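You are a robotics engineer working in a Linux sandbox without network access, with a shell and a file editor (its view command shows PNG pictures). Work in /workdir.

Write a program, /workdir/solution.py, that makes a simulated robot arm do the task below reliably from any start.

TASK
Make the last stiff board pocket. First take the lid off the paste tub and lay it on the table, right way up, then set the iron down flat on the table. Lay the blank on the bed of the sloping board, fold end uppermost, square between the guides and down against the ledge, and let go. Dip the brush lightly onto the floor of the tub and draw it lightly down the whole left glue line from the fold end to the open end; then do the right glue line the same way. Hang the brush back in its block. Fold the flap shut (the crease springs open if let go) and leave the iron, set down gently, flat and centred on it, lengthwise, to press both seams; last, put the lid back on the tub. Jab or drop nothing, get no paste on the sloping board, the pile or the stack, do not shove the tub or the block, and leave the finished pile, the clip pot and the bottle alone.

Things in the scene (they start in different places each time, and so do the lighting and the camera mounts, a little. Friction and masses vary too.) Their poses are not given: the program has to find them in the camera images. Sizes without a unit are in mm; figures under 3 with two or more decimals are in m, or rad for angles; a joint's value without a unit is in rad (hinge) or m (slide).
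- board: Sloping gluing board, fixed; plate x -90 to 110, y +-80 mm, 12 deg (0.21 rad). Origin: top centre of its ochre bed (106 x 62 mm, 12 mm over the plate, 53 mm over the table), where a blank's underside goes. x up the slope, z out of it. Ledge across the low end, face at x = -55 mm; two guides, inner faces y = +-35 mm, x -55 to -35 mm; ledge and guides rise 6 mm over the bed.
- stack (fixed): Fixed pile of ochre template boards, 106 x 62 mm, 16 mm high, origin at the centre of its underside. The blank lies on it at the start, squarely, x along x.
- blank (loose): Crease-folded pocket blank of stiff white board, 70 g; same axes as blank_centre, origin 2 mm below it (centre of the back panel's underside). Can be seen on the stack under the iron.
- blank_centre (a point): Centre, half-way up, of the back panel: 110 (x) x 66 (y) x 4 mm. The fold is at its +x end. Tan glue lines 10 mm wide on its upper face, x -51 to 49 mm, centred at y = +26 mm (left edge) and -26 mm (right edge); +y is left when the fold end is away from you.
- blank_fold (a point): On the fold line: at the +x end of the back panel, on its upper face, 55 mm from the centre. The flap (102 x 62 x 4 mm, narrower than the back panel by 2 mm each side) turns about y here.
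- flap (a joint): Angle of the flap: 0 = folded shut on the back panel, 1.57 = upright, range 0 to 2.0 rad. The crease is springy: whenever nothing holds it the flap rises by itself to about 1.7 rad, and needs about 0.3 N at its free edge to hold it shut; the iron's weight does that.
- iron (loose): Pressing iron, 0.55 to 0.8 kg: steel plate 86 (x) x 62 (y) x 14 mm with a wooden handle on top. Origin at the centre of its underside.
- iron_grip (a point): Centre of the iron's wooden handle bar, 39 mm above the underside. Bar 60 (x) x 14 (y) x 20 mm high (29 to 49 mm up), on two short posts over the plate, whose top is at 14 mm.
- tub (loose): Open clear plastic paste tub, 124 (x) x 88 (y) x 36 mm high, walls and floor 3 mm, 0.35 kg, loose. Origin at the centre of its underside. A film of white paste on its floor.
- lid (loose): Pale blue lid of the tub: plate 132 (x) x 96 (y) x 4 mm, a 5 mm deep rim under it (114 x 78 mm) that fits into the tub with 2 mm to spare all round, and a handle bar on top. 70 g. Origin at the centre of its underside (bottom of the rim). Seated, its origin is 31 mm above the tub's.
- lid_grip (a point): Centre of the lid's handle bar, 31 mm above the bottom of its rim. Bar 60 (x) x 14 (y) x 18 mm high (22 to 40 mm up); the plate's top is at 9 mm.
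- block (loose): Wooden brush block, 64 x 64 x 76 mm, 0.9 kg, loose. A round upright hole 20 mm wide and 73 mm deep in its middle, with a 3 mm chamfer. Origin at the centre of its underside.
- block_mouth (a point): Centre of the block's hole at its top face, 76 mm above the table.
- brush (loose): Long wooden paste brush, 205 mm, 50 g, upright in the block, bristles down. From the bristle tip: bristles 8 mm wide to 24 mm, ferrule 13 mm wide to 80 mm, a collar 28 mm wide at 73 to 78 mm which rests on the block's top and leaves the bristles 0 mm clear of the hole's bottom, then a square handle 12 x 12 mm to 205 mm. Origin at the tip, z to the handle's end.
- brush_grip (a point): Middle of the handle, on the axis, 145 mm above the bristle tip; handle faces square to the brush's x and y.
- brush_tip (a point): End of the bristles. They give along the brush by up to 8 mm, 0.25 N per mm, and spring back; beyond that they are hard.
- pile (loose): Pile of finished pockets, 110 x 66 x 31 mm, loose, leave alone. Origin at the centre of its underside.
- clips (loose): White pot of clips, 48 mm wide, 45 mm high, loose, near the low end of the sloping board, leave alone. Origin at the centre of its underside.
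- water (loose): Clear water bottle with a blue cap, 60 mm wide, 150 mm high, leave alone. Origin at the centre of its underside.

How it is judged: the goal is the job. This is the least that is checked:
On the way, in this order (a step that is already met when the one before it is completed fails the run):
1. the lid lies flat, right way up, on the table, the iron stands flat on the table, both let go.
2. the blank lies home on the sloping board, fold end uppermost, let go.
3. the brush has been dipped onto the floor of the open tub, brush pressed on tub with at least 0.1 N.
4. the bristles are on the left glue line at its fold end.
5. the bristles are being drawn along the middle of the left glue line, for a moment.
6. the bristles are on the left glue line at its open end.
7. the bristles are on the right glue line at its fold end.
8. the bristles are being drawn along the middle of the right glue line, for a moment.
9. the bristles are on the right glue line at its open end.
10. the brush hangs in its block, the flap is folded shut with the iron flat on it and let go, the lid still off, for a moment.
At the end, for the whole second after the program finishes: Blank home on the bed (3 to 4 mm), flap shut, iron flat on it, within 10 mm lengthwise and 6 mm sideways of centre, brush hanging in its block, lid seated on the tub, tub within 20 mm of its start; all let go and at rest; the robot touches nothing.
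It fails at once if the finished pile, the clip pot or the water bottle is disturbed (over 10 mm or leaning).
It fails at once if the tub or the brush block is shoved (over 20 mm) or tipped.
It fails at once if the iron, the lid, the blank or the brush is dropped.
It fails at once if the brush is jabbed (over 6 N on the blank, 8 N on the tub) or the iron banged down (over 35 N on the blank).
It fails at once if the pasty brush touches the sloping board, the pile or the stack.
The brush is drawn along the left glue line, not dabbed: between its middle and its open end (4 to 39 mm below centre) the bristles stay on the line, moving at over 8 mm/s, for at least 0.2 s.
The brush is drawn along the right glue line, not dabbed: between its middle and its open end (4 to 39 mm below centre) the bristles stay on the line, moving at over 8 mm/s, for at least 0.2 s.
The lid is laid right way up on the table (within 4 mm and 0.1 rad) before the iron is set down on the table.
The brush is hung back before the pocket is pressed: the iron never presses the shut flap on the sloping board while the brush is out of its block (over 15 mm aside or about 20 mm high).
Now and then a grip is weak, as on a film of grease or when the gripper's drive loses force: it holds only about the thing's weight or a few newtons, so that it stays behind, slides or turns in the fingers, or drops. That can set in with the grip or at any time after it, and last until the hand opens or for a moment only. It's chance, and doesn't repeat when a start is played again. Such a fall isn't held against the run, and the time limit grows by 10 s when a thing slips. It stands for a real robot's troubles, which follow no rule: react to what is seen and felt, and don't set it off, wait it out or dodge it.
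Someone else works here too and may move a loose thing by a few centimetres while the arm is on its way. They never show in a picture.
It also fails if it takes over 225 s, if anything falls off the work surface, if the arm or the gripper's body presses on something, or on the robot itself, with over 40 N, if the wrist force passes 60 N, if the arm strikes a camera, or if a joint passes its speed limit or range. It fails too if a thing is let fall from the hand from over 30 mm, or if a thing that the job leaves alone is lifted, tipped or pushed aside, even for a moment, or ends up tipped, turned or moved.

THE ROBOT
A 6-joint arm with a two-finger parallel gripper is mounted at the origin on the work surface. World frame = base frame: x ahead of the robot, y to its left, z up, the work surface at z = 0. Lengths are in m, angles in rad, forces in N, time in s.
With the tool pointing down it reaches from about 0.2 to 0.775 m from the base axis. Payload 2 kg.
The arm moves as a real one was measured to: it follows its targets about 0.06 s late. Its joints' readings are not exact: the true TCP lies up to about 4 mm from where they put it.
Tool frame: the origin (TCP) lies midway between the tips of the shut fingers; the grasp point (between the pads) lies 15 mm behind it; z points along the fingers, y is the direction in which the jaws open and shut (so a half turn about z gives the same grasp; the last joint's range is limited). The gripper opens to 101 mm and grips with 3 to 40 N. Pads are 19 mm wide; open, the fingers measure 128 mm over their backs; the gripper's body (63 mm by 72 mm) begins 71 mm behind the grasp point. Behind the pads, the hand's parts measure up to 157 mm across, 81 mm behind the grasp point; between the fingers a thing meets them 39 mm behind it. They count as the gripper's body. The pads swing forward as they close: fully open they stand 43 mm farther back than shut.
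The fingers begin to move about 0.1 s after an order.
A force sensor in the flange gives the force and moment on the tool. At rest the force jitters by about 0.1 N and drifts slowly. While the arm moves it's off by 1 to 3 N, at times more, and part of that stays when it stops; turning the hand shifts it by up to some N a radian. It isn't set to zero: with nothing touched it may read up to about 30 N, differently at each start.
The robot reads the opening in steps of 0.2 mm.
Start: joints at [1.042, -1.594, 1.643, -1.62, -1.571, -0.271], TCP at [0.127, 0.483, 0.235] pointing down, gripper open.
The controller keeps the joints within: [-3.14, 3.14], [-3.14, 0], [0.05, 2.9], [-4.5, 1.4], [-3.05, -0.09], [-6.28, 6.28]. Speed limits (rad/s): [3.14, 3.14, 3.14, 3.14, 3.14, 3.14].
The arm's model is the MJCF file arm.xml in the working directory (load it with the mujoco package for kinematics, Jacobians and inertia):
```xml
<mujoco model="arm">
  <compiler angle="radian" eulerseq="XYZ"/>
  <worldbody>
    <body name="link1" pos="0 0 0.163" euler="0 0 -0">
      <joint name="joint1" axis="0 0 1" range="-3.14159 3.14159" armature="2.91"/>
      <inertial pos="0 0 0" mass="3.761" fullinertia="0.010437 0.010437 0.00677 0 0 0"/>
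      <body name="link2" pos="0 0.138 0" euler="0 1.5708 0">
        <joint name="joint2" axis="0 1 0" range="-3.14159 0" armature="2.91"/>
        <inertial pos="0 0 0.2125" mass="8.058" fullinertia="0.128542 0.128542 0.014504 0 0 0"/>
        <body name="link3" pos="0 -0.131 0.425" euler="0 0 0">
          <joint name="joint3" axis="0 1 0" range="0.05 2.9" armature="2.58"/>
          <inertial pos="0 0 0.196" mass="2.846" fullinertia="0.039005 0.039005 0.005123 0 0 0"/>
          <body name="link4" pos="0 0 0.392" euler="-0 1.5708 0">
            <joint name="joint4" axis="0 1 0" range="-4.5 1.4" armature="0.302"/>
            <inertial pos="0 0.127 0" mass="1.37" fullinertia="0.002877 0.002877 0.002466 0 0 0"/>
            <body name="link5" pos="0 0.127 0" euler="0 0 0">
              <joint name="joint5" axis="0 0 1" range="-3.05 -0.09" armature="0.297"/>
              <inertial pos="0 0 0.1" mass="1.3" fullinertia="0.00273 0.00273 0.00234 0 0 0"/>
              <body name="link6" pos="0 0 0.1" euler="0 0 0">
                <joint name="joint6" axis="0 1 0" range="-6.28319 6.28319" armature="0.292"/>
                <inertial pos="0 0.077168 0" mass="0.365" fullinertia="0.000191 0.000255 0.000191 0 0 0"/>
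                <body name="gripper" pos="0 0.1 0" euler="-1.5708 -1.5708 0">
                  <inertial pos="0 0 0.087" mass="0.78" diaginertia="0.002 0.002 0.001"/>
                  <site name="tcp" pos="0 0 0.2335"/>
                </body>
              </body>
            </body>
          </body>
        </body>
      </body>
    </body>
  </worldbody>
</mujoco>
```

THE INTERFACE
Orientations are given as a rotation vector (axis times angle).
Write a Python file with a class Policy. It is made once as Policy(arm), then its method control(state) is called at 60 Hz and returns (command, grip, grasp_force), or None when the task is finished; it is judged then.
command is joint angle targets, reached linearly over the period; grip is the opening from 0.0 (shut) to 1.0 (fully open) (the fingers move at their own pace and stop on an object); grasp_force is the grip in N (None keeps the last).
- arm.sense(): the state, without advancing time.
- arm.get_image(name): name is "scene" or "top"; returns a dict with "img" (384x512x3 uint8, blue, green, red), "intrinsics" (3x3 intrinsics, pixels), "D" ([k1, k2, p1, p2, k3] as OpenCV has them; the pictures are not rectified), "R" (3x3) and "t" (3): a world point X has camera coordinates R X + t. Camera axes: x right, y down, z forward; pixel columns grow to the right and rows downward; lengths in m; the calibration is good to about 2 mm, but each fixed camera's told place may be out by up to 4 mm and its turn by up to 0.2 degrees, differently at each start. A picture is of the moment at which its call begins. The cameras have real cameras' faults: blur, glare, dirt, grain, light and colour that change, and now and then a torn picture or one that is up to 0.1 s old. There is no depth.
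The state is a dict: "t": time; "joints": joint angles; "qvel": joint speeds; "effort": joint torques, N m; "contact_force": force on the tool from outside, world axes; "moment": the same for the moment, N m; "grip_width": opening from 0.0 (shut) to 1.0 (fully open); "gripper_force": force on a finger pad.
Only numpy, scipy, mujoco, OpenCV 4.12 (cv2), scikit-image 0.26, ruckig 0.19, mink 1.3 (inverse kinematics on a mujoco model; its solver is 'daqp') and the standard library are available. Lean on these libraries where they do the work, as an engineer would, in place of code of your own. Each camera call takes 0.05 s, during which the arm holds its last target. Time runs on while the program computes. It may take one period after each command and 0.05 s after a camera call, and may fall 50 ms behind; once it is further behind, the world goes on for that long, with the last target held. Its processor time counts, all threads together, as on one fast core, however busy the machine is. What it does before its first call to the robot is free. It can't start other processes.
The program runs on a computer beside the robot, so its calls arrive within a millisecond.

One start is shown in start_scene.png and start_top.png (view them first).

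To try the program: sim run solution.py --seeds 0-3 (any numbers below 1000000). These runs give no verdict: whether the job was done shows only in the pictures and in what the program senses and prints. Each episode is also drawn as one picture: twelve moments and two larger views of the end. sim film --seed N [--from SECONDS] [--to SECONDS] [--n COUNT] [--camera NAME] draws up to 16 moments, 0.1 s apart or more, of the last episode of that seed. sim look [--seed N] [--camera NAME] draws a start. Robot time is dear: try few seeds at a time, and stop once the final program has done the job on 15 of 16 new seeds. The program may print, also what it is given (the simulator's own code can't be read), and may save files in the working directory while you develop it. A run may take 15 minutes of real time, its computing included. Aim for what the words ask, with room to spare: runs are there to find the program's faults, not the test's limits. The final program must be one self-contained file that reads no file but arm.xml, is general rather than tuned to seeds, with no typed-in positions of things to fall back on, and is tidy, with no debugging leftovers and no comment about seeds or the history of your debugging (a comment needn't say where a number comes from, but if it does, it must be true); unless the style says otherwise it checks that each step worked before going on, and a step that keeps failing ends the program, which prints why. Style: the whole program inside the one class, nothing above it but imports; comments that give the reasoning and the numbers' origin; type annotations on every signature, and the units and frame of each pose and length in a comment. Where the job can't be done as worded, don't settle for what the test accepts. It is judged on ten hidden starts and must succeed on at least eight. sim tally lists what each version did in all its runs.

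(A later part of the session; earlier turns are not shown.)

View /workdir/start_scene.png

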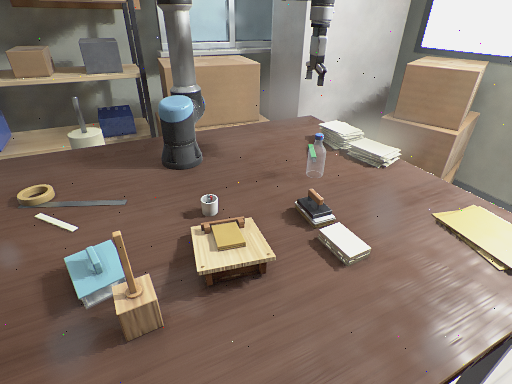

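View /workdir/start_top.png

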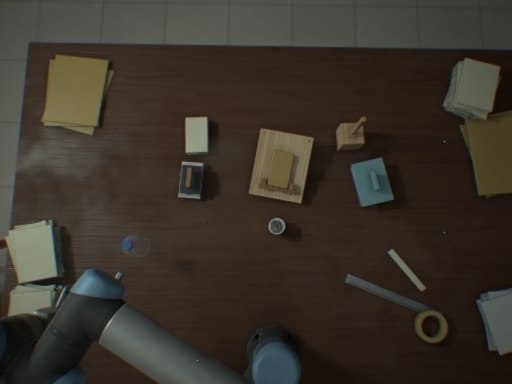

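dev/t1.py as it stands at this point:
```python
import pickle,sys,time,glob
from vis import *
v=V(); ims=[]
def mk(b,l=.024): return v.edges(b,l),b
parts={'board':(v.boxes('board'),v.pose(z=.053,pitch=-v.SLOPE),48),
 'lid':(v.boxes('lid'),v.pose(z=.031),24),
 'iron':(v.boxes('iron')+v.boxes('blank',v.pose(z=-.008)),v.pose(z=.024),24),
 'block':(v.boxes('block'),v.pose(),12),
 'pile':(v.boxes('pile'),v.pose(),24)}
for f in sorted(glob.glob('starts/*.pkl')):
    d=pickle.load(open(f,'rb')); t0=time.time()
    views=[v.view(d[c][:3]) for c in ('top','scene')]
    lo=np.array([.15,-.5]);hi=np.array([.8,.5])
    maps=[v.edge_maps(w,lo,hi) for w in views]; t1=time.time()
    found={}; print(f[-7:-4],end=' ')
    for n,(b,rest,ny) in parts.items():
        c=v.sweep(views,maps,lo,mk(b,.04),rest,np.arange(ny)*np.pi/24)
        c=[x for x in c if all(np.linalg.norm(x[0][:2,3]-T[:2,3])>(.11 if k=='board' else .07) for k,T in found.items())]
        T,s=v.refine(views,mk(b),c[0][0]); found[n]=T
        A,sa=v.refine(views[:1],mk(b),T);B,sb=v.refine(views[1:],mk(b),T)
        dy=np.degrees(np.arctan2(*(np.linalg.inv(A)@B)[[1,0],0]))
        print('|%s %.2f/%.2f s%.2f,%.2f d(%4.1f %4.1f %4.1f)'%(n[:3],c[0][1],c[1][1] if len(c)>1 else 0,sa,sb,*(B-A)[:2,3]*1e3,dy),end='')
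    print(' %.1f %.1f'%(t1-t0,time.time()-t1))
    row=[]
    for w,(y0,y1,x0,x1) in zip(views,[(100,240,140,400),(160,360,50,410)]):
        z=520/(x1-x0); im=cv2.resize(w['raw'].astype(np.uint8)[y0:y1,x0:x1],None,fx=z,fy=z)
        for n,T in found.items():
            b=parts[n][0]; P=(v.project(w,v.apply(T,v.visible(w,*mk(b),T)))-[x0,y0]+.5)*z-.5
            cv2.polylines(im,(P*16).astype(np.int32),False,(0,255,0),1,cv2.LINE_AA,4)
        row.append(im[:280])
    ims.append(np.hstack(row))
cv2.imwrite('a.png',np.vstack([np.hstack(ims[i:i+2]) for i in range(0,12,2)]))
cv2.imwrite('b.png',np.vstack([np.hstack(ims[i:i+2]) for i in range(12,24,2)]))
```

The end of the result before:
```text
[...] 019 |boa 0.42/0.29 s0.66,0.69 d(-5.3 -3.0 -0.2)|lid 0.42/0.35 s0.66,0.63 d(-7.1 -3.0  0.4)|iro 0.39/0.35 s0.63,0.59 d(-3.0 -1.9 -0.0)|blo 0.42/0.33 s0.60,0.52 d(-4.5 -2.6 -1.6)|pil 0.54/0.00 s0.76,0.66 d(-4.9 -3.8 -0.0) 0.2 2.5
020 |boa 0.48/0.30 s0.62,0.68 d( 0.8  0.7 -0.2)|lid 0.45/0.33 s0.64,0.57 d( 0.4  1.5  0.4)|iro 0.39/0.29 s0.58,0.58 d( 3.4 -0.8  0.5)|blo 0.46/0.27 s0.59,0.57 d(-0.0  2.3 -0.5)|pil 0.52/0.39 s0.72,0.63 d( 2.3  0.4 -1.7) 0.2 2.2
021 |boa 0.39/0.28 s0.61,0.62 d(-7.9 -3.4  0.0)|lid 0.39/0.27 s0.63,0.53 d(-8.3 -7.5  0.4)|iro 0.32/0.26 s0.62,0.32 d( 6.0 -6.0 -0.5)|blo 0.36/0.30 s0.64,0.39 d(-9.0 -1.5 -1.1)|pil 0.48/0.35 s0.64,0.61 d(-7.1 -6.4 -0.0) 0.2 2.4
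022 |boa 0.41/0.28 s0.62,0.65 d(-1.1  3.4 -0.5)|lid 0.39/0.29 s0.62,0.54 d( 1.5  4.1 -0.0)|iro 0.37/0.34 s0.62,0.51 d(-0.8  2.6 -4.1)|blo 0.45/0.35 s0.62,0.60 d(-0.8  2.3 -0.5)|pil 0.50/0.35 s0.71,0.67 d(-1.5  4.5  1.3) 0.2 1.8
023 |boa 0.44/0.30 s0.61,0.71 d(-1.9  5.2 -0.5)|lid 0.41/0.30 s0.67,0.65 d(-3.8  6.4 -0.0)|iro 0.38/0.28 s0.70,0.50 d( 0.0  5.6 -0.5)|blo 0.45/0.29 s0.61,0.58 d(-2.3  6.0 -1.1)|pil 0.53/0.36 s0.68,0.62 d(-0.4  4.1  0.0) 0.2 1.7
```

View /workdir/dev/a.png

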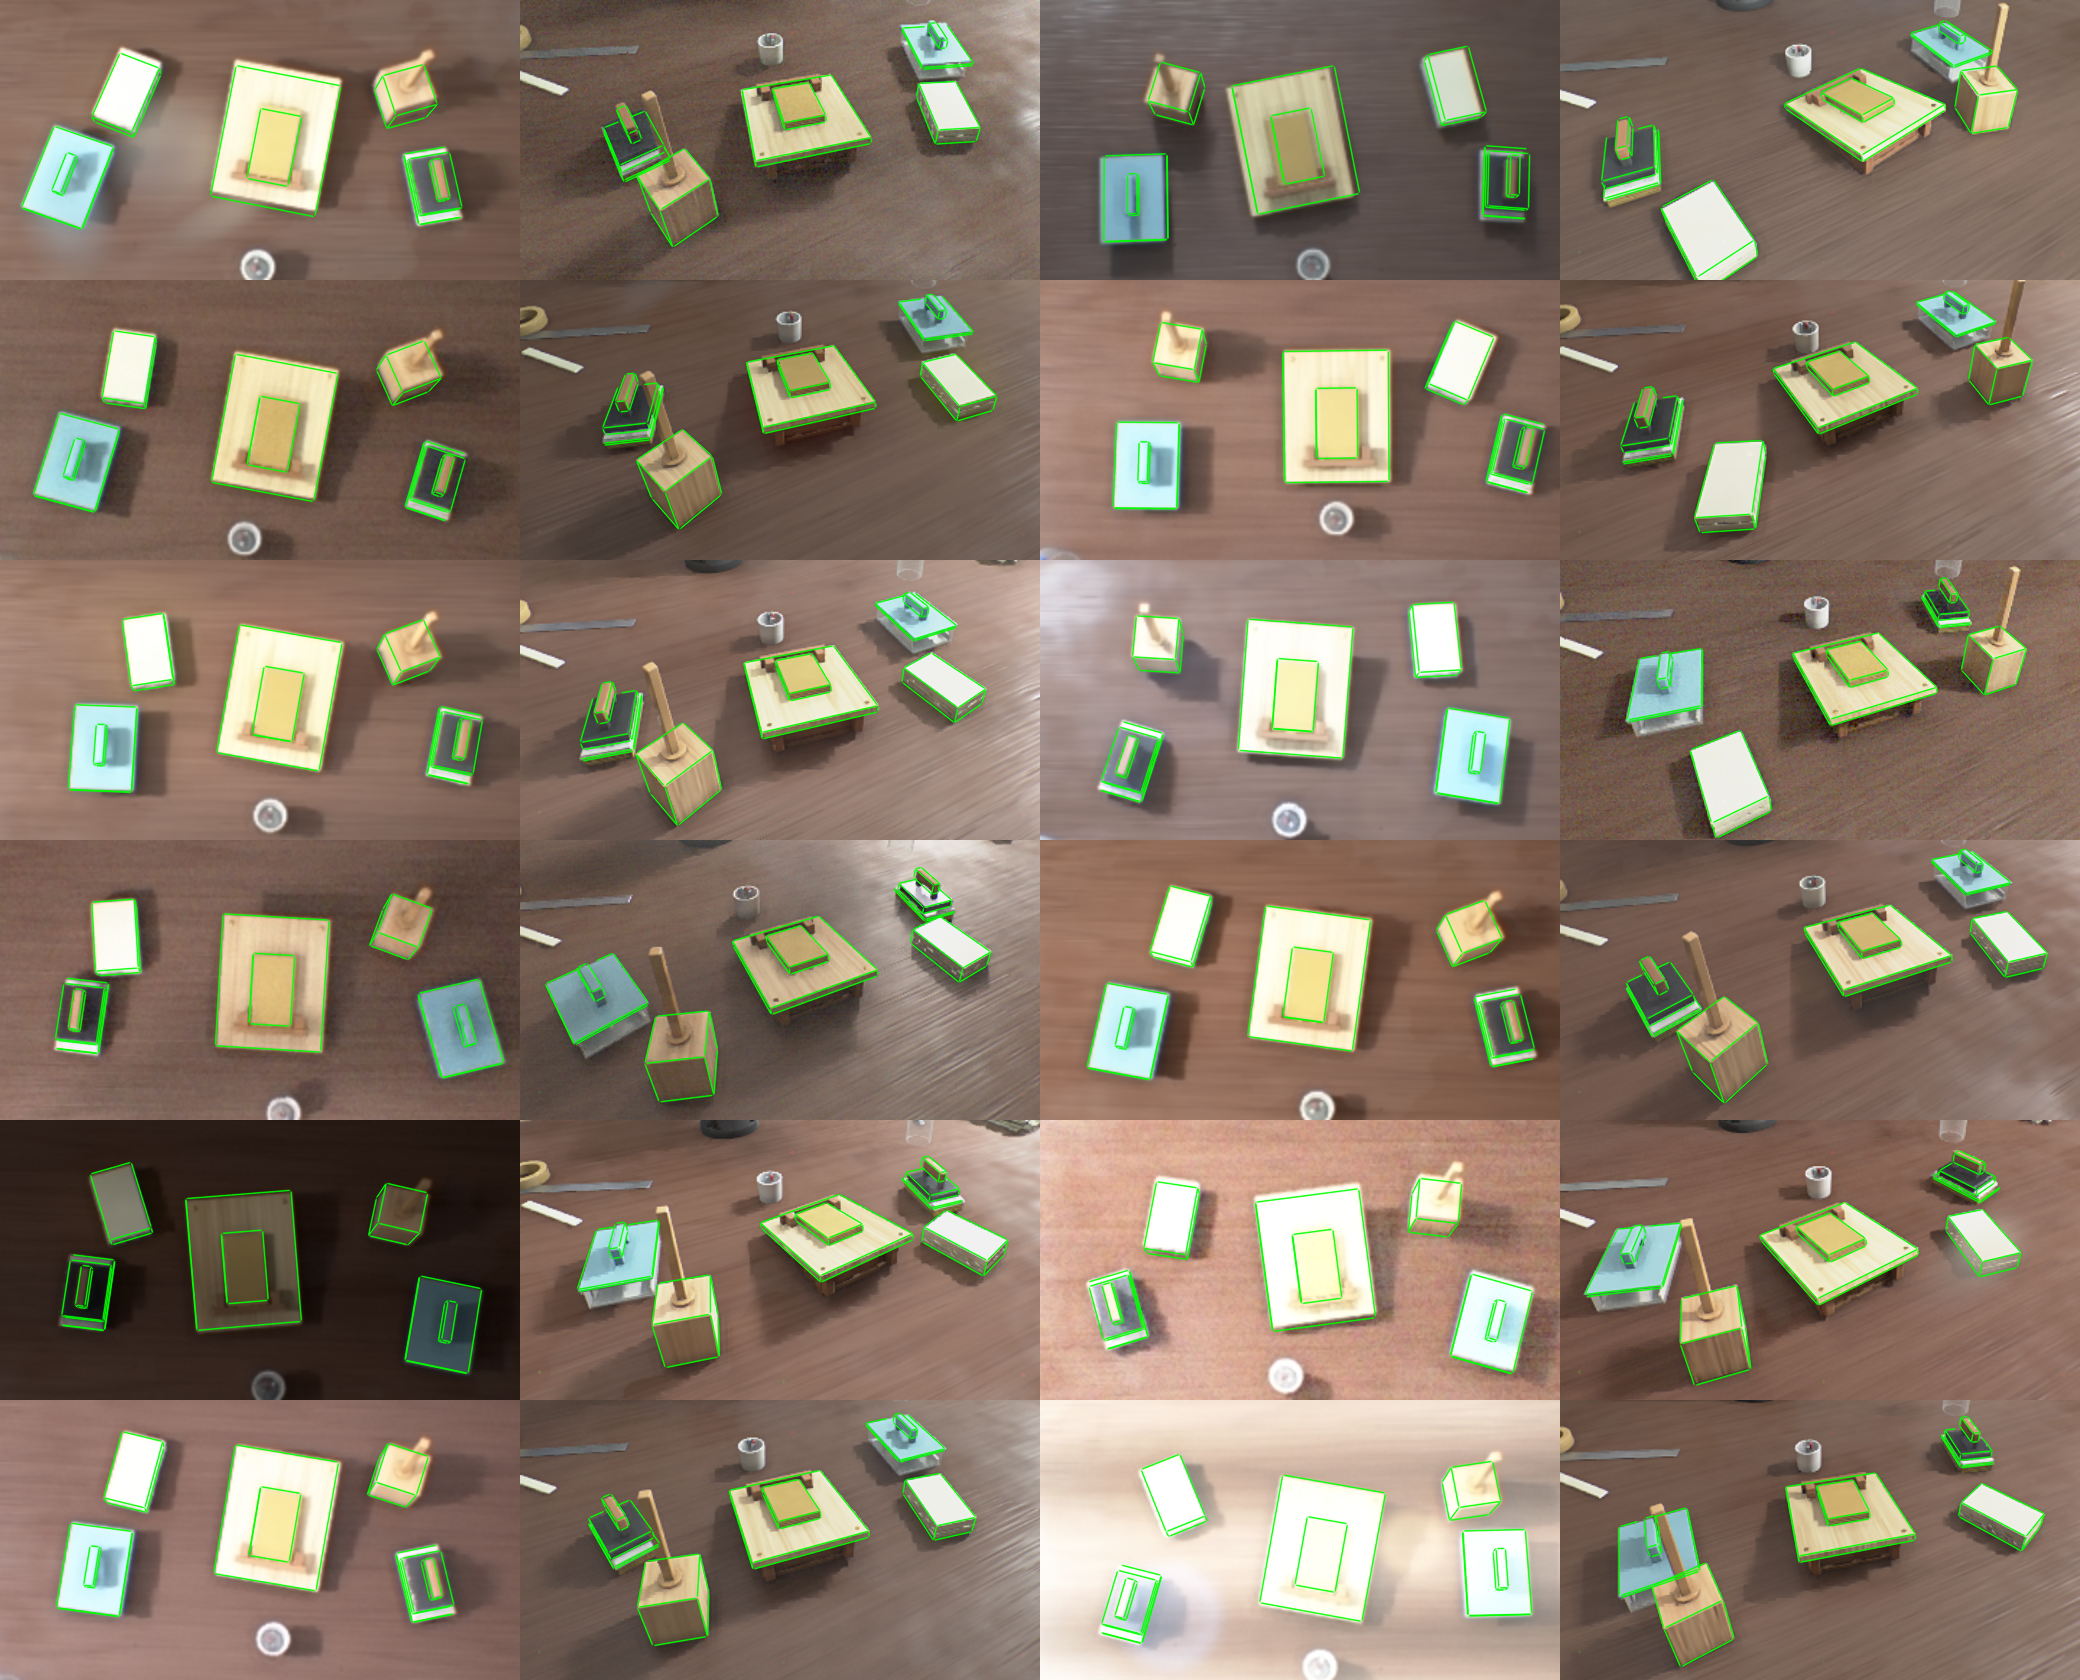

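```bash
cd /workdir/dev; cat > p_head.py <<'E'
from collections.abc import Callable, Generator, Sequence
from typing import Any

import cv2
import mink
import mujoco
import numpy as np
from ruckig import InputParameter, Ruckig, Trajectory
from scipy.optimize import least_squares, minimize
from scipy.spatial.transform import Rotation


class Policy:
    Array = np.ndarray
    Box = tuple[np.ndarray, np.ndarray]
    View = dict[str, Any]
    Steps = Generator[None, None, Any]

    class Setback(Exception):
        """A step did not work."""

    DT = 1 / 60
    SLOPE = np.radians(12)
    FLAP_REST = 1.7
    BOXES = {
        "board": [(-90, 110, 80, -22, -12), (-53, 53, 31, -12, 0)],
        "stack": [(-53, 53, 31, 0, 16)],
        "panel": [(-55, 55, 33, 0, 4)],
        "flap": [(-102, 0, 31, 0, 4)],
        "iron": [(-43, 43, 31, 0, 14), (-30, 30, 7, 29, 49)],
        "tub": [(-62, 62, 44, 0, 36)],
        "lid": [(-66, 66, 48, 5, 9), (-30, 30, 7, 22, 40)],
        "block": [(-32, 32, 32, 0, 76)],
        "brush": [(-6, 6, 6, 78, 205), (-6, 6, 6, 24, 73), (-4, 4, 4, 0, 24)],
        "pile": [(-55, 55, 33, 0, 31)],
        "clips": [(-24, 24, 24, 0, 55)],
        "water": [(-30, 30, 30, 0, 150)],
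    }
    CELL, PLANE, BINS = 0.003, 0.04, 24
    AREA = np.array([[0.15, -0.55], [0.82, 0.55]])

E
cat > p_vis.py <<'E'
    @staticmethod
    def pose(x: float = 0, y: float = 0, z: float = 0, yaw: float = 0, pitch: float = 0, roll: float = 0) -> Array:
        T = np.eye(4)
        T[:3, :3] = Rotation.from_euler("ZYX", [yaw, pitch, roll]).as_matrix()
        T[:3, 3] = x, y, z
        return T

    @staticmethod
    def apply(T: Array, points: Array) -> Array:
        return points @ T[:3, :3].T + T[:3, 3]

    @staticmethod
    def yaw(T: Array) -> float:
        return float(np.arctan2(T[1, 0], T[0, 0]))

    def boxes(self, name: str, at: Array = np.eye(4)) -> list[Box]:
        if name == "blank":
            return self.boxes("panel", at) + self.boxes("flap", at @ self.pose(0.055, 0, 0.004, pitch=self.FLAP_REST))
        return [(at @ self.pose((x0 + x1) / 2e3, 0, (z0 + z1) / 2e3), np.array([(x1 - x0) / 2, y, (z1 - z0) / 2]) / 1e3)
                for x0, x1, y, z0, z1 in self.BOXES[name]]

    def edges(self, name: str, length: float) -> Array:
        lines = []
        if name in ("clips", "water"):
            a = np.linspace(0, 2 * np.pi, 13)
            for r, z in ([(0.024, 0.045)] if name == "clips" else [(0.015, 0.15), (0.03, 0.002)]):
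                lines.append(np.c_[r * np.cos(a), r * np.sin(a), 0 * a + z])
        else:
            for T, half in self.boxes(name):
                for axis in np.nonzero(half > 0.0065)[0]:
                    s = np.linspace(-1, 1, 1 + max(1, round(2 * half[axis] / length))) * (1 - 0.002 / half[axis])
                    for a, b in ((-1, -1), (-1, 1), (1, -1), (1, 1)):
                        lines.append(self.apply(T, np.roll(np.c_[s, 0 * s + a, 0 * s + b], axis, 1) * half))
        return np.concatenate([np.stack([P[:-1], P[1:]], 1) for P in lines])

    def develop(self, camera: str, shots: list[dict[str, Any]]) -> View:
        img = np.median([s["img"] for s in shots], axis=0).astype(np.float32)
        ring = np.ones((3, 3), np.uint8)
        ring[1, 1] = 0
        img = np.clip(img, cv2.erode(img, ring), cv2.dilate(img, ring))
        K = np.array(shots[0]["intrinsics"])
        maps = cv2.initUndistortRectifyMap(K, np.array(shots[0]["D"], float), None, K, img.shape[1::-1], cv2.CV_32FC1)
        img = cv2.remap(img, *maps, cv2.INTER_CUBIC, borderMode=cv2.BORDER_REPLICATE)
        img /= cv2.blur(img.mean(2), (61, 61))[..., None] + 15
        told = np.eye(4)
        told[:3, :3], told[:3, 3] = shots[0]["R"], shots[0]["t"]
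        return {"camera": camera, "K": K, "told": told, "arm": self.arm_boxes(),
                "fine": cv2.GaussianBlur(img, (0, 0), 0.6), "coarse": cv2.GaussianBlur(img, (0, 0), 1.3)}

    def extrinsics(self, view: View) -> Array:
        return self.camera_fix[view["camera"]] @ view["told"]

    def eye(self, view: View) -> Array:
        return np.linalg.inv(self.extrinsics(view))[:3, 3]

    def project(self, view: View, points: Array) -> Array:
        p = self.apply(self.extrinsics(view), points) @ view["K"].T
        return (p[..., :2] / p[..., 2:]).astype(np.float32)

    @staticmethod
    def hidden(eye: Array, points: Array, boxes: list[Box]) -> Array:
        out = np.zeros(len(points), bool)
        for T, half in boxes:
            start, ray = (points - T[:3, 3]) @ T[:3, :3], (eye - points) @ T[:3, :3] + 1e-12
            a, b = (0.0002 - half - start) / ray, (half - 0.0002 - start) / ray
            leave = np.maximum(a, b).min(1)
            out |= (np.minimum(a, b).max(1) < leave) & (leave > 0)
        return out

    def visible(self, view: View, name: str, T: Array, others: list[Box], length: float = 0.02) -> Array:
        E = self.edges(name, length)
        own = [] if name in ("clips", "water") else self.boxes(name, T)
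        P = self.apply(T, np.concatenate([0.8 * E[:, 0] + 0.2 * E[:, 1], 0.2 * E[:, 0] + 0.8 * E[:, 1]]))
        return E[~self.hidden(self.eye(view), P, own + others).reshape(2, -1).any(0)]

    def contrast(self, view: View, pieces: Array, layer: str) -> tuple[Array, Array]:
        uv = self.project(view, pieces)
        along = uv[:, 1] - uv[:, 0]
        length = np.linalg.norm(along, axis=1) + 1e-6
        across = along[:, ::-1] * [1, -1] / length[:, None] * (0.6 if layer == "fine" else 1.2)
        on = uv[:, :1] + np.array([0.125, 0.375, 0.625, 0.875])[:, None] * along[:, None]
        at = np.concatenate([on + across[:, None], on - across[:, None]], 1).astype(np.float32)
        c = cv2.remap(view[layer], at, None, cv2.INTER_CUBIC, borderMode=cv2.BORDER_REPLICATE)
        step = np.linalg.norm((c[:, :4] - c[:, 4:]).mean(1), axis=1)
        return step / (step + self.KNEE), length

    KNEE = 0.25

    def fit(self, views: list[View], name: str, T: Array, free: Sequence[int] = (0, 1, 3), pivot: Array | None = None) -> tuple[Array, float]:
        others = [b for n, at in self.things.items() if n != name and n not in ("water", "clips", "tub") for b in self.boxes(n, at)]
        seen = [(v, self.visible(v, name, T, others + v["arm"])) for v in views]
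        seen = [(v, E) for v, E in seen if len(E)]
        if not seen:
            return T, 0.0
        if pivot is None:
            pivot = self.pose(*T[:3, 3], self.yaw(T)) if name == "board" else T
        rest = np.linalg.inv(pivot) @ T
        lever = np.linalg.norm(self.apply(rest, seen[0][1]), axis=-1).mean()
        unit = np.array([1, 1, 1, 1 / lever, 1 / lever, 1 / lever]) * 0.001

        def moved(x: np.ndarray) -> np.ndarray:
            step = np.zeros(6)
            step[list(free)] = x
            return pivot @ self.pose(*step * unit) @ rest

        def cost(x: np.ndarray, layer: str) -> float:
            at = moved(x)
            strength, length = np.hstack([self.contrast(v, self.apply(at, E), layer) for v, E in seen])
            return -float(np.average(strength, weights=length))

        x = np.zeros(len(free))
        for layer, size in (("coarse", 3.0), ("fine", 1.0)):
            simplex = x + np.vstack([0 * x, size * np.eye(len(x))])
            best = minimize(cost, x, (layer,), "Nelder-Mead", options={"initial_simplex": simplex, "xatol": size / 10, "fatol": 1})
            x = best.x
        return moved(x), -best.fun

    def edge_maps(self, view: View, area: Array) -> list[Array]:
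        X, Y = np.meshgrid(*(np.arange(area[0, i], area[1, i], self.CELL) for i in (0, 1)))
        plane = np.stack([X, Y, 0 * X + self.PLANE], -1)
        img = cv2.remap(view["fine"], self.project(view, plane), None, cv2.INTER_LINEAR, borderMode=cv2.BORDER_REPLICATE)
        gx, gy = cv2.Sobel(img, -1, 1, 0, scale=0.25), cv2.Sobel(img, -1, 0, 1, scale=0.25)
        maps, s = [], np.linspace(-4.5, 4.5, 10)
        for a in np.arange(self.BINS) * np.pi / self.BINS:
            line = np.zeros((11, 11), np.float32)
            np.add.at(line, (np.rint(5 + s * np.sin(a)).astype(int), np.rint(5 + s * np.cos(a)).astype(int)), 0.1)
            g = cv2.filter2D(cv2.addWeighted(gx, -np.sin(a), gy, np.cos(a), 0), -1, line)
            m = np.sqrt(cv2.transform(g * g, np.ones((1, 3), np.float32)))
            m /= m + 0.25
            maps.append((cv2.dilate(m, np.ones((2, 2), np.uint8)) + m - cv2.blur(m, (9, 9))) / 2)
        return maps

    def sweep(self, views: list[View], name: str, rest: Array, area: Array, yaws: Array) -> list[tuple[Array, float]]:
        scores = 0
        for view in views:
            key = area.tobytes() + self.extrinsics(view).tobytes()
            if view.get("maps for") != key:
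                view["maps for"], view["maps"] = key, self.edge_maps(view, area)
            maps, eye, mid = view["maps"], self.eye(view), area.mean(0)
            layers = np.zeros((len(yaws), *maps[0].shape), np.float32)
            for layer, yaw in zip(layers, yaws):
                T = self.pose(*mid, 0, yaw) @ rest
                P = self.apply(T, self.visible(view, name, T, [], 0.04))
                zoom = (eye[2] - self.PLANE) / (eye[2] - P[..., 2:])
                Q = eye[:2] + zoom * (P[..., :2] - eye[:2])
                along = Q[:, 1] - Q[:, 0]
                bins = np.rint(np.arctan2(along[:, 1], along[:, 0]) / np.pi * self.BINS).astype(int) % self.BINS
                zoom = zoom.mean((1, 2))
                shift = (Q.mean(1) - area[0] + zoom[:, None] * (area[0] - mid)) / self.CELL
                level = np.nonzero(np.abs(P[:, 1, 2] - P[:, 0, 2]) < 0.01)[0]
                for i in level:
                    warp = np.c_[zoom[i] * np.eye(2), shift[i]]
                    layer += cv2.warpAffine(maps[bins[i]], warp, layer.shape[::-1], flags=cv2.INTER_NEAREST | cv2.WARP_INVERSE_MAP)
                layer /= len(level) * len(views)
            scores = scores + layers
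        best = scores.max(0)
        rows, cols = np.nonzero(best == cv2.dilate(best, np.ones((9, 9), np.uint8)))
        order = np.argsort(-best[rows, cols])[:40]
        return [(self.pose(*area[0] + self.CELL * np.array([c, r]), 0, yaws[scores[:, r, c].argmax()]) @ rest, float(best[r, c]))
                for r, c in zip(rows[order], cols[order])]

    def register(self, views: list[View], sightings: dict[str, list[Array]], felt: Array | None) -> None:
        names = list(sightings)
        height = {"board": 0.046, "lid": 0.04, "iron": 0.045, "block": 0.06, "pile": 0.025}
        pixels = {n: [self.project(v, np.r_[T[:2, 3], height[n]]) for v, T in zip(views, sightings[n])] for n in names}
        spread = np.array([0.0025] * 3 + [0.002] * 3)

        def residual(x: np.ndarray) -> np.ndarray:
            out = [x[:12]]
            for v, fix in zip(views, x[:12].reshape(2, 6)):
                self.camera_fix[v["camera"]] = self.pose(*fix * spread)
            for n, xy in zip(names, x[12:].reshape(-1, 2)):
                for v, uv in zip(views, pixels[n]):
                    out.append((self.project(v, np.r_[xy, height[n]]) - uv) / (0.1 if n == "board" else 0.3))
                if n == "board" and felt is not None:
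                    out.append((xy - felt[:2, 3]) / 0.0002)
            return np.concatenate(out)

        x = np.concatenate([np.zeros(12)] + [sightings[n][0][:2, 3] for n in names])
        result = least_squares(residual, x, loss="soft_l1", x_scale=np.r_[np.ones(12), np.full(len(x) - 12, 0.001)])
        self.res = residual(result.x)
E
sed -i 's/return (p\[..., :2\] \/ p\[..., 2:\]).astype(np.float32)/return p[..., :2] \/ p[..., 2:]/; s/cv2.remap(view\["fine"\], self.project(view, plane), None/cv2.remap(view["fine"], self.project(view, plane).astype(np.float32), None/' p_vis.py
cat > t2.py <<'E'
import pickle,sys,time,glob
exec(open('p_head.py').read()+open('p_vis.py').read())
cv2.setNumThreads(1)
Policy.arm_boxes=lambda s:[]
if len(sys.argv)>1: Policy.KNEE=float(sys.argv[1])
ims=[];D=[]
for f in sorted(glob.glob('starts/*.pkl')):
    p=Policy(); p.things={}; p.camera_fix={'top':np.eye(4),'scene':np.eye(4)}
    d=pickle.load(open(f,'rb')); t0=time.time()
    views=[p.develop(c,d[c][:3]) for c in ('top','scene')]
    S={}; print(f[-7:-4],end=' ')
    for n,rest,ny in (('board',p.pose(z=.053,pitch=-p.SLOPE),48),('lid',p.pose(z=.031),24),('block',p.pose(),12),('iron',p.pose(z=.024),24),('pile',p.pose(),24),('clips',p.pose(),1),('water',p.pose(),1)):
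        c=p.sweep(views,n,rest,p.AREA,np.arange(ny)*np.pi/24)
        c=[x for x in c if all(np.linalg.norm(x[0][:2,3]-T[:2,3])>(.11 if k=='board' else .07) for k,T in p.things.items())]
        print('|%s %.2f/%.2f'%(n[:3],c[0][1],c[1][1] if len(c)>1 else 0),end='')
        T=c[0][0]
        if n=='board':
            p.register(views,{n:[p.fit([v],n,p.fit([v],n,T)[0])[0] for v in views]},None)
        p.things[n]=p.fit(views,n,T)[0]
    for n in ('board','lid','iron','block','pile'): S[n]=[p.fit([v],n,p.things[n])[0] for v in views]
    p.register(views,S,None); row=[]
    for n in S:
        A,B=[p.fit([v],n,p.things[n])[0] for v in views]; p.things[n]=p.fit(views,n,p.things[n])[0]
        row.append([*(B-A)[:2,3]*1e3,np.degrees(p.yaw(np.linalg.inv(A)@B))])
    D.append(row)
    print(np.round(row,1).tolist(),p.things['water'][:2,3].round(3),' %.1f'%(time.time()-t0))
    row=[]
    for w,(y0,y1,x0,x1) in zip(views,[(100,270,110,400),(110,360,50,410)]):
        z=520/(x1-x0); im=cv2.resize((w['fine']*90).clip(0,255).astype(np.uint8)[y0:y1,x0:x1],None,fx=z,fy=z)
        for n,T in p.things.items():
            P=(p.project(w,p.apply(T,p.visible(w,n,T,[])))-[x0,y0]+.5)*z-.5
            cv2.polylines(im,(P*16).astype(np.int32),False,(0,255,0),1,cv2.LINE_AA,4)
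        row.append(im[:300])
    ims.append(np.hstack(row))
D=np.array(D);print(D.mean(0).round(2),D.std(0).round(2))
cv2.imwrite('a.png',np.vstack([np.hstack(ims[i:i+2]) for i in range(0,12,2)]))
cv2.imwrite('b.png',np.vstack([np.hstack(ims[i:i+2]) for i in range(12,24,2)]))
E
export OMP_NUM_THREADS=1; (python3 t2.py 0.1 | tail -9 > k1.txt; ) & (python3 t2.py 0.6 | tail -9 > k2.txt) & sleep 5; python3 t2.py; wait; cat k1.txt k2.txt
```

View /workdir/dev/b.png

```text
000 |boa 0.38/0.30|lid 0.41/0.33|blo 0.47/0.31|iro 0.44/0.29|pil 0.55/0.38|cli 0.53/0.27|wat 0.22/0.21[[-0.3, 0.4, -0.4], [-2.2, 1.8, 0.1], [1.0, -0.1, -2.9], [-1.3, 0.3, -0.9], [-0.1, -0.5, -0.7]] [ 0.198 -0.385]  7.3
001 |boa 0.34/0.29|lid 0.42/0.30|blo 0.43/0.28|iro 0.40/0.25|pil 0.52/0.32|cli 0.54/0.29|wat 0.24/0.22[[-0.4, -0.6, 0.3], [1.4, 1.7, -0.4], [2.1, 1.0, 0.1], [0.5, 0.8, -0.6], [0.2, 0.4, -0.7]] [0.308 0.402]  6.6
002 |boa 0.46/0.34|lid 0.44/0.31|blo 0.49/0.30|iro 0.39/0.32|pil 0.53/0.28|cli 0.53/0.31|wat 0.24/0.23[[0.2, -0.5, 0.1], [-0.8, 1.1, 0.3], [-0.5, 2.2, 2.0], [-0.3, 0.4, 0.7], [-0.2, -0.2, -0.7]] [ 0.624 -0.086]  7.1
003 |boa 0.45/0.30|lid 0.46/0.32|blo 0.46/0.34|iro 0.41/0.32|pil 0.54/0.28|cli 0.52/0.25|wat 0.22/0.20[[0.1, -0.2, -0.2], [-0.5, -0.1, -0.3], [2.4, 0.8, 0.2], [-0.0, -0.2, 0.7], [-0.0, -0.3, -0.5]] [0.375 0.281]  6.1
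004 |boa 0.46/0.33|lid 0.44/0.31|blo 0.46/0.31|iro 0.41/0.26|pil 0.51/0.29|cli 0.50/0.27|wat 0.21/0.21[[-0.3, 0.0, 0.1], [-1.7, 2.0, -0.2], [0.9, -0.3, -0.1], [-0.4, 0.8, 0.9], [0.1, 0.6, 0.7]] [ 0.197 -0.383]  5.8
005 |boa 0.43/0.26|lid 0.44/0.35|blo 0.42/0.33|iro 0.39/0.33|pil 0.54/0.29|cli 0.55/0.26|wat 0.23/0.21[[0.2, -0.0, 0.1], [0.1, 0.6, 0.7], [-2.6, 0.4, 0.8], [-0.4, 0.2, -0.8], [0.9, -0.7, -0.2]] [0.317 0.387]  7.3
006 |boa 0.41/0.27|lid 0.44/0.33|blo 0.47/0.30|iro 0.42/0.35|pil 0.52/0.29|cli 0.51/0.27|wat 0.21/0.20[[-0.1, 0.4, -0.0], [-0.9, -3.0, -0.3], [-1.0, -0.7, -1.0], [-0.8, 0.2, 0.8], [-0.1, -0.3, 1.9]] [ 0.203 -0.383]  6.7
007 |boa 0.48/0.29|lid 0.46/0.29|blo 0.46/0.31|iro 0.44/0.27|pil 0.53/0.31|cli 0.53/0.28|wat 0.22/0.21[[-0.2, 0.1, -0.1], [-0.7, 1.8, -0.2], [0.5, 1.3, -3.8], [-1.6, 1.0, -0.5], [1.0, -0.7, -0.4]] [ 0.198 -0.384]  4.6
008 |boa 0.44/0.29|lid 0.43/0.32|blo 0.46/0.35|iro 0.40/0.28|pil 0.53/0.31|cli 0.52/0.27|wat 0.23/0.21[[0.5, -0.4, 0.1], [-1.1, -1.6, -0.5], [1.8, 3.5, 0.8], [-0.5, -0.8, 1.1], [-0.8, -0.9, 0.5]] [ 0.201 -0.382]  4.1
009 |boa 0.38/0.24|lid 0.36/0.29|blo 0.37/0.30|iro 0.34/0.34|pil 0.38/0.30|cli 0.47/0.28|wat 0.21/0.20[[6.5, -0.0, -0.1], [-2.2, -1.5, 0.3], [-1.4, -3.0, 0.4], [-1.9, -0.2, -0.4], [-2.9, -0.4, -0.1]] [ 0.433 -0.346]  5.3
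010 |boa 0.45/0.31|lid 0.43/0.34|blo 0.46/0.32|iro 0.43/0.32|pil 0.54/0.29|cli 0.53/0.27|wat 0.22/0.22[[-0.1, 0.4, -0.3], [-1.8, 0.1, 0.5], [1.9, -0.0, -3.0], [-0.6, -1.3, 0.6], [0.4, -0.3, 0.4]] [ 0.565 -0.212]  6.6
011 |boa 0.35/0.24|lid 0.38/0.27|blo 0.44/0.26|iro 0.27/0.24|pil 0.45/0.24|cli 0.46/0.30|wat 0.20/0.20[[0.1, -0.1, -0.0], [-0.6, -1.4, 0.4], [0.4, 5.5, -3.1], [-0.9, 1.3, -1.1], [-0.8, -0.4, -0.5]] [ 0.612 -0.076]  6.8
012 |boa 0.42/0.24|lid 0.42/0.31|blo 0.46/0.30|iro 0.37/0.29|pil 0.50/0.27|cli 0.53/0.26|wat 0.23/0.21[[0.3, -0.4, 0.3], [1.0, 0.6, -0.2], [0.4, 0.3, -0.4], [-0.5, -0.1, -0.3], [-0.1, 0.2, 0.0]] [0.323 0.404]  6.9
013 |boa 0.42/0.24|lid 0.43/0.30|blo 0.48/0.29|iro 0.37/0.26|pil 0.51/0.33|cli 0.52/0.26|wat 0.21/0.20[[0.1, -0.2, -0.1], [0.6, 0.8, -0.2], [1.1, 0.6, 0.8], [-0.9, 0.2, 0.0], [0.8, -0.4, 0.1]] [ 0.196 -0.385]  4.9
014 |boa 0.45/0.24|lid 0.43/0.32|blo 0.45/0.32|iro 0.38/0.26|pil 0.57/0.40|cli 0.53/0.26|wat 0.22/0.21[[0.1, -0.2, -0.2], [1.8, 4.7, 3.8], [1.4, 0.6, 1.8], [-0.2, 1.1, -2.0], [-0.6, -0.9, 0.4]] [ 0.565 -0.217]  4.6
015 |boa 0.42/0.24|lid 0.45/0.35|blo 0.45/0.28|iro 0.40/0.27|pil 0.53/0.34|cli 0.54/0.32|wat 0.28/0.23[[0.0, -0.1, -0.1], [0.5, -0.8, -0.6], [-1.4, 1.9, -7.2], [-1.2, 0.8, -0.2], [0.3, -0.1, -0.3]] [ 0.574 -0.232]  6.0
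016 |boa 0.34/0.24|lid 0.43/0.33|blo 0.48/0.30|iro 0.41/0.27|pil 0.49/0.30|cli 0.52/0.26|wat 0.21/0.20[[0.5, -0.3, -0.2], [0.4, 1.4, -0.5], [2.0, 0.5, -0.5], [-0.1, 0.5, -0.8], [0.0, -0.1, -1.0]] [ 0.201 -0.387]  6.8
017 |boa 0.38/0.26|lid 0.43/0.33|blo 0.48/0.32|iro 0.39/0.27|pil 0.46/0.32|cli 0.49/0.24|wat 0.20/0.18[[-0.4, 0.2, -0.2], [-0.4, -0.8, 0.6], [-0.8, -0.2, 0.9], [-0.4, 0.9, -0.6], [2.0, -0.1, -0.1]] [ 0.202 -0.382]  4.7
018 |boa 0.38/0.24|lid 0.43/0.27|blo 0.45/0.27|iro 0.36/0.24|pil 0.45/0.33|cli 0.49/0.26|wat 0.22/0.20[[-0.2, 0.1, 0.1], [0.6, -1.4, 0.2], [0.0, -0.7, 0.2], [-1.1, 0.9, -0.5], [1.4, 0.2, -0.5]] [ 0.574 -0.192]  4.6
019 |boa 0.43/0.30|lid 0.47/0.36|blo 0.46/0.33|iro 0.40/0.26|pil 0.53/0.26|cli 0.52/0.27|wat 0.23/0.22[[-0.1, -0.2, -0.2], [-0.5, -0.3, -0.0], [2.3, 0.3, -0.5], [-1.1, -0.1, 0.6], [0.3, -0.2, 0.1]] [ 0.578 -0.257]  7.2
020 |boa 0.48/0.30|lid 0.45/0.33|blo 0.47/0.28|iro 0.37/0.26|pil 0.53/0.39|cli 0.52/0.31|wat 0.24/0.22[[0.3, -0.4, 0.1], [-0.5, 0.2, 1.0], [2.1, -1.8, 0.5], [-1.1, 1.4, 1.6], [0.3, 0.2, -0.3]] [ 0.558 -0.236]  7.0
021 |boa 0.39/0.24|lid 0.45/0.31|blo 0.42/0.35|iro 0.34/0.24|pil 0.54/0.29|cli 0.51/0.24|wat 0.21/0.20[[-0.1, 0.5, 0.1], [0.0, -1.8, 0.2], [0.4, -0.5, -0.5], [-0.8, 0.1, -0.9], [0.2, -0.8, -0.4]] [ 0.666 -0.271]  7.3
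022 |boa 0.42/0.28|lid 0.41/0.29|blo 0.46/0.34|iro 0.38/0.32|pil 0.50/0.36|cli 0.48/0.25|wat 0.22/0.21[[0.2, -0.1, -0.2], [0.4, 0.3, -0.1], [-0.4, 0.0, -0.7], [1.0, -0.8, -0.2], [0.4, 0.4, 1.3]] [ 0.196 -0.381]  6.9
023 |boa 0.42/0.31|lid 0.46/0.31|blo 0.46/0.32|iro 0.39/0.32|pil 0.53/0.36|cli 0.52/0.26|wat 0.21/0.21[[-0.2, -0.2, 0.2], [-1.8, 1.5, 0.5], [1.9, 0.7, -0.2], [-0.4, 0.1, -3.0], [1.7, -0.9, 0.1]] [ 0.198 -0.385]  5.2
[[ 0.28 -0.07 -0.04]
 [-0.38  0.25  0.2 ]
 [ 0.6   0.51 -0.65]
 [-0.63  0.31 -0.25]
 [ 0.18 -0.26 -0.03]] [[1.33 0.29 0.18]
 [1.08 1.63 0.86]
 [1.36 1.63 1.99]
 [0.63 0.67 1.  ]
 [0.94 0.42 0.66]]
[[-0.04 -0.17 -0.08]
 [-0.34  0.5   0.11]
 [ 1.03  0.69 -0.39]
 [-0.7   0.46 -0.6 ]
 [ 0.23  0.   -0.01]] [[0.26 0.35 0.25]
 [1.   1.26 0.79]
 [1.05 1.62 1.99]
 [0.74 0.9  1.14]
 [1.13 0.72 0.7 ]]
[[ 0.09 -0.05 -0.01]
 [-0.23  0.3   0.43]
 [ 0.04  0.11 -0.21]
 [-0.7   0.21 -0.11]
 [-0.13 -0.36 -0.07]] [[0.44 0.26 0.17]
 [1.21 1.41 1.17]
 [2.01 1.12 1.2 ]
 [1.06 0.58 0.86]
 [2.09 0.55 0.51]]
```

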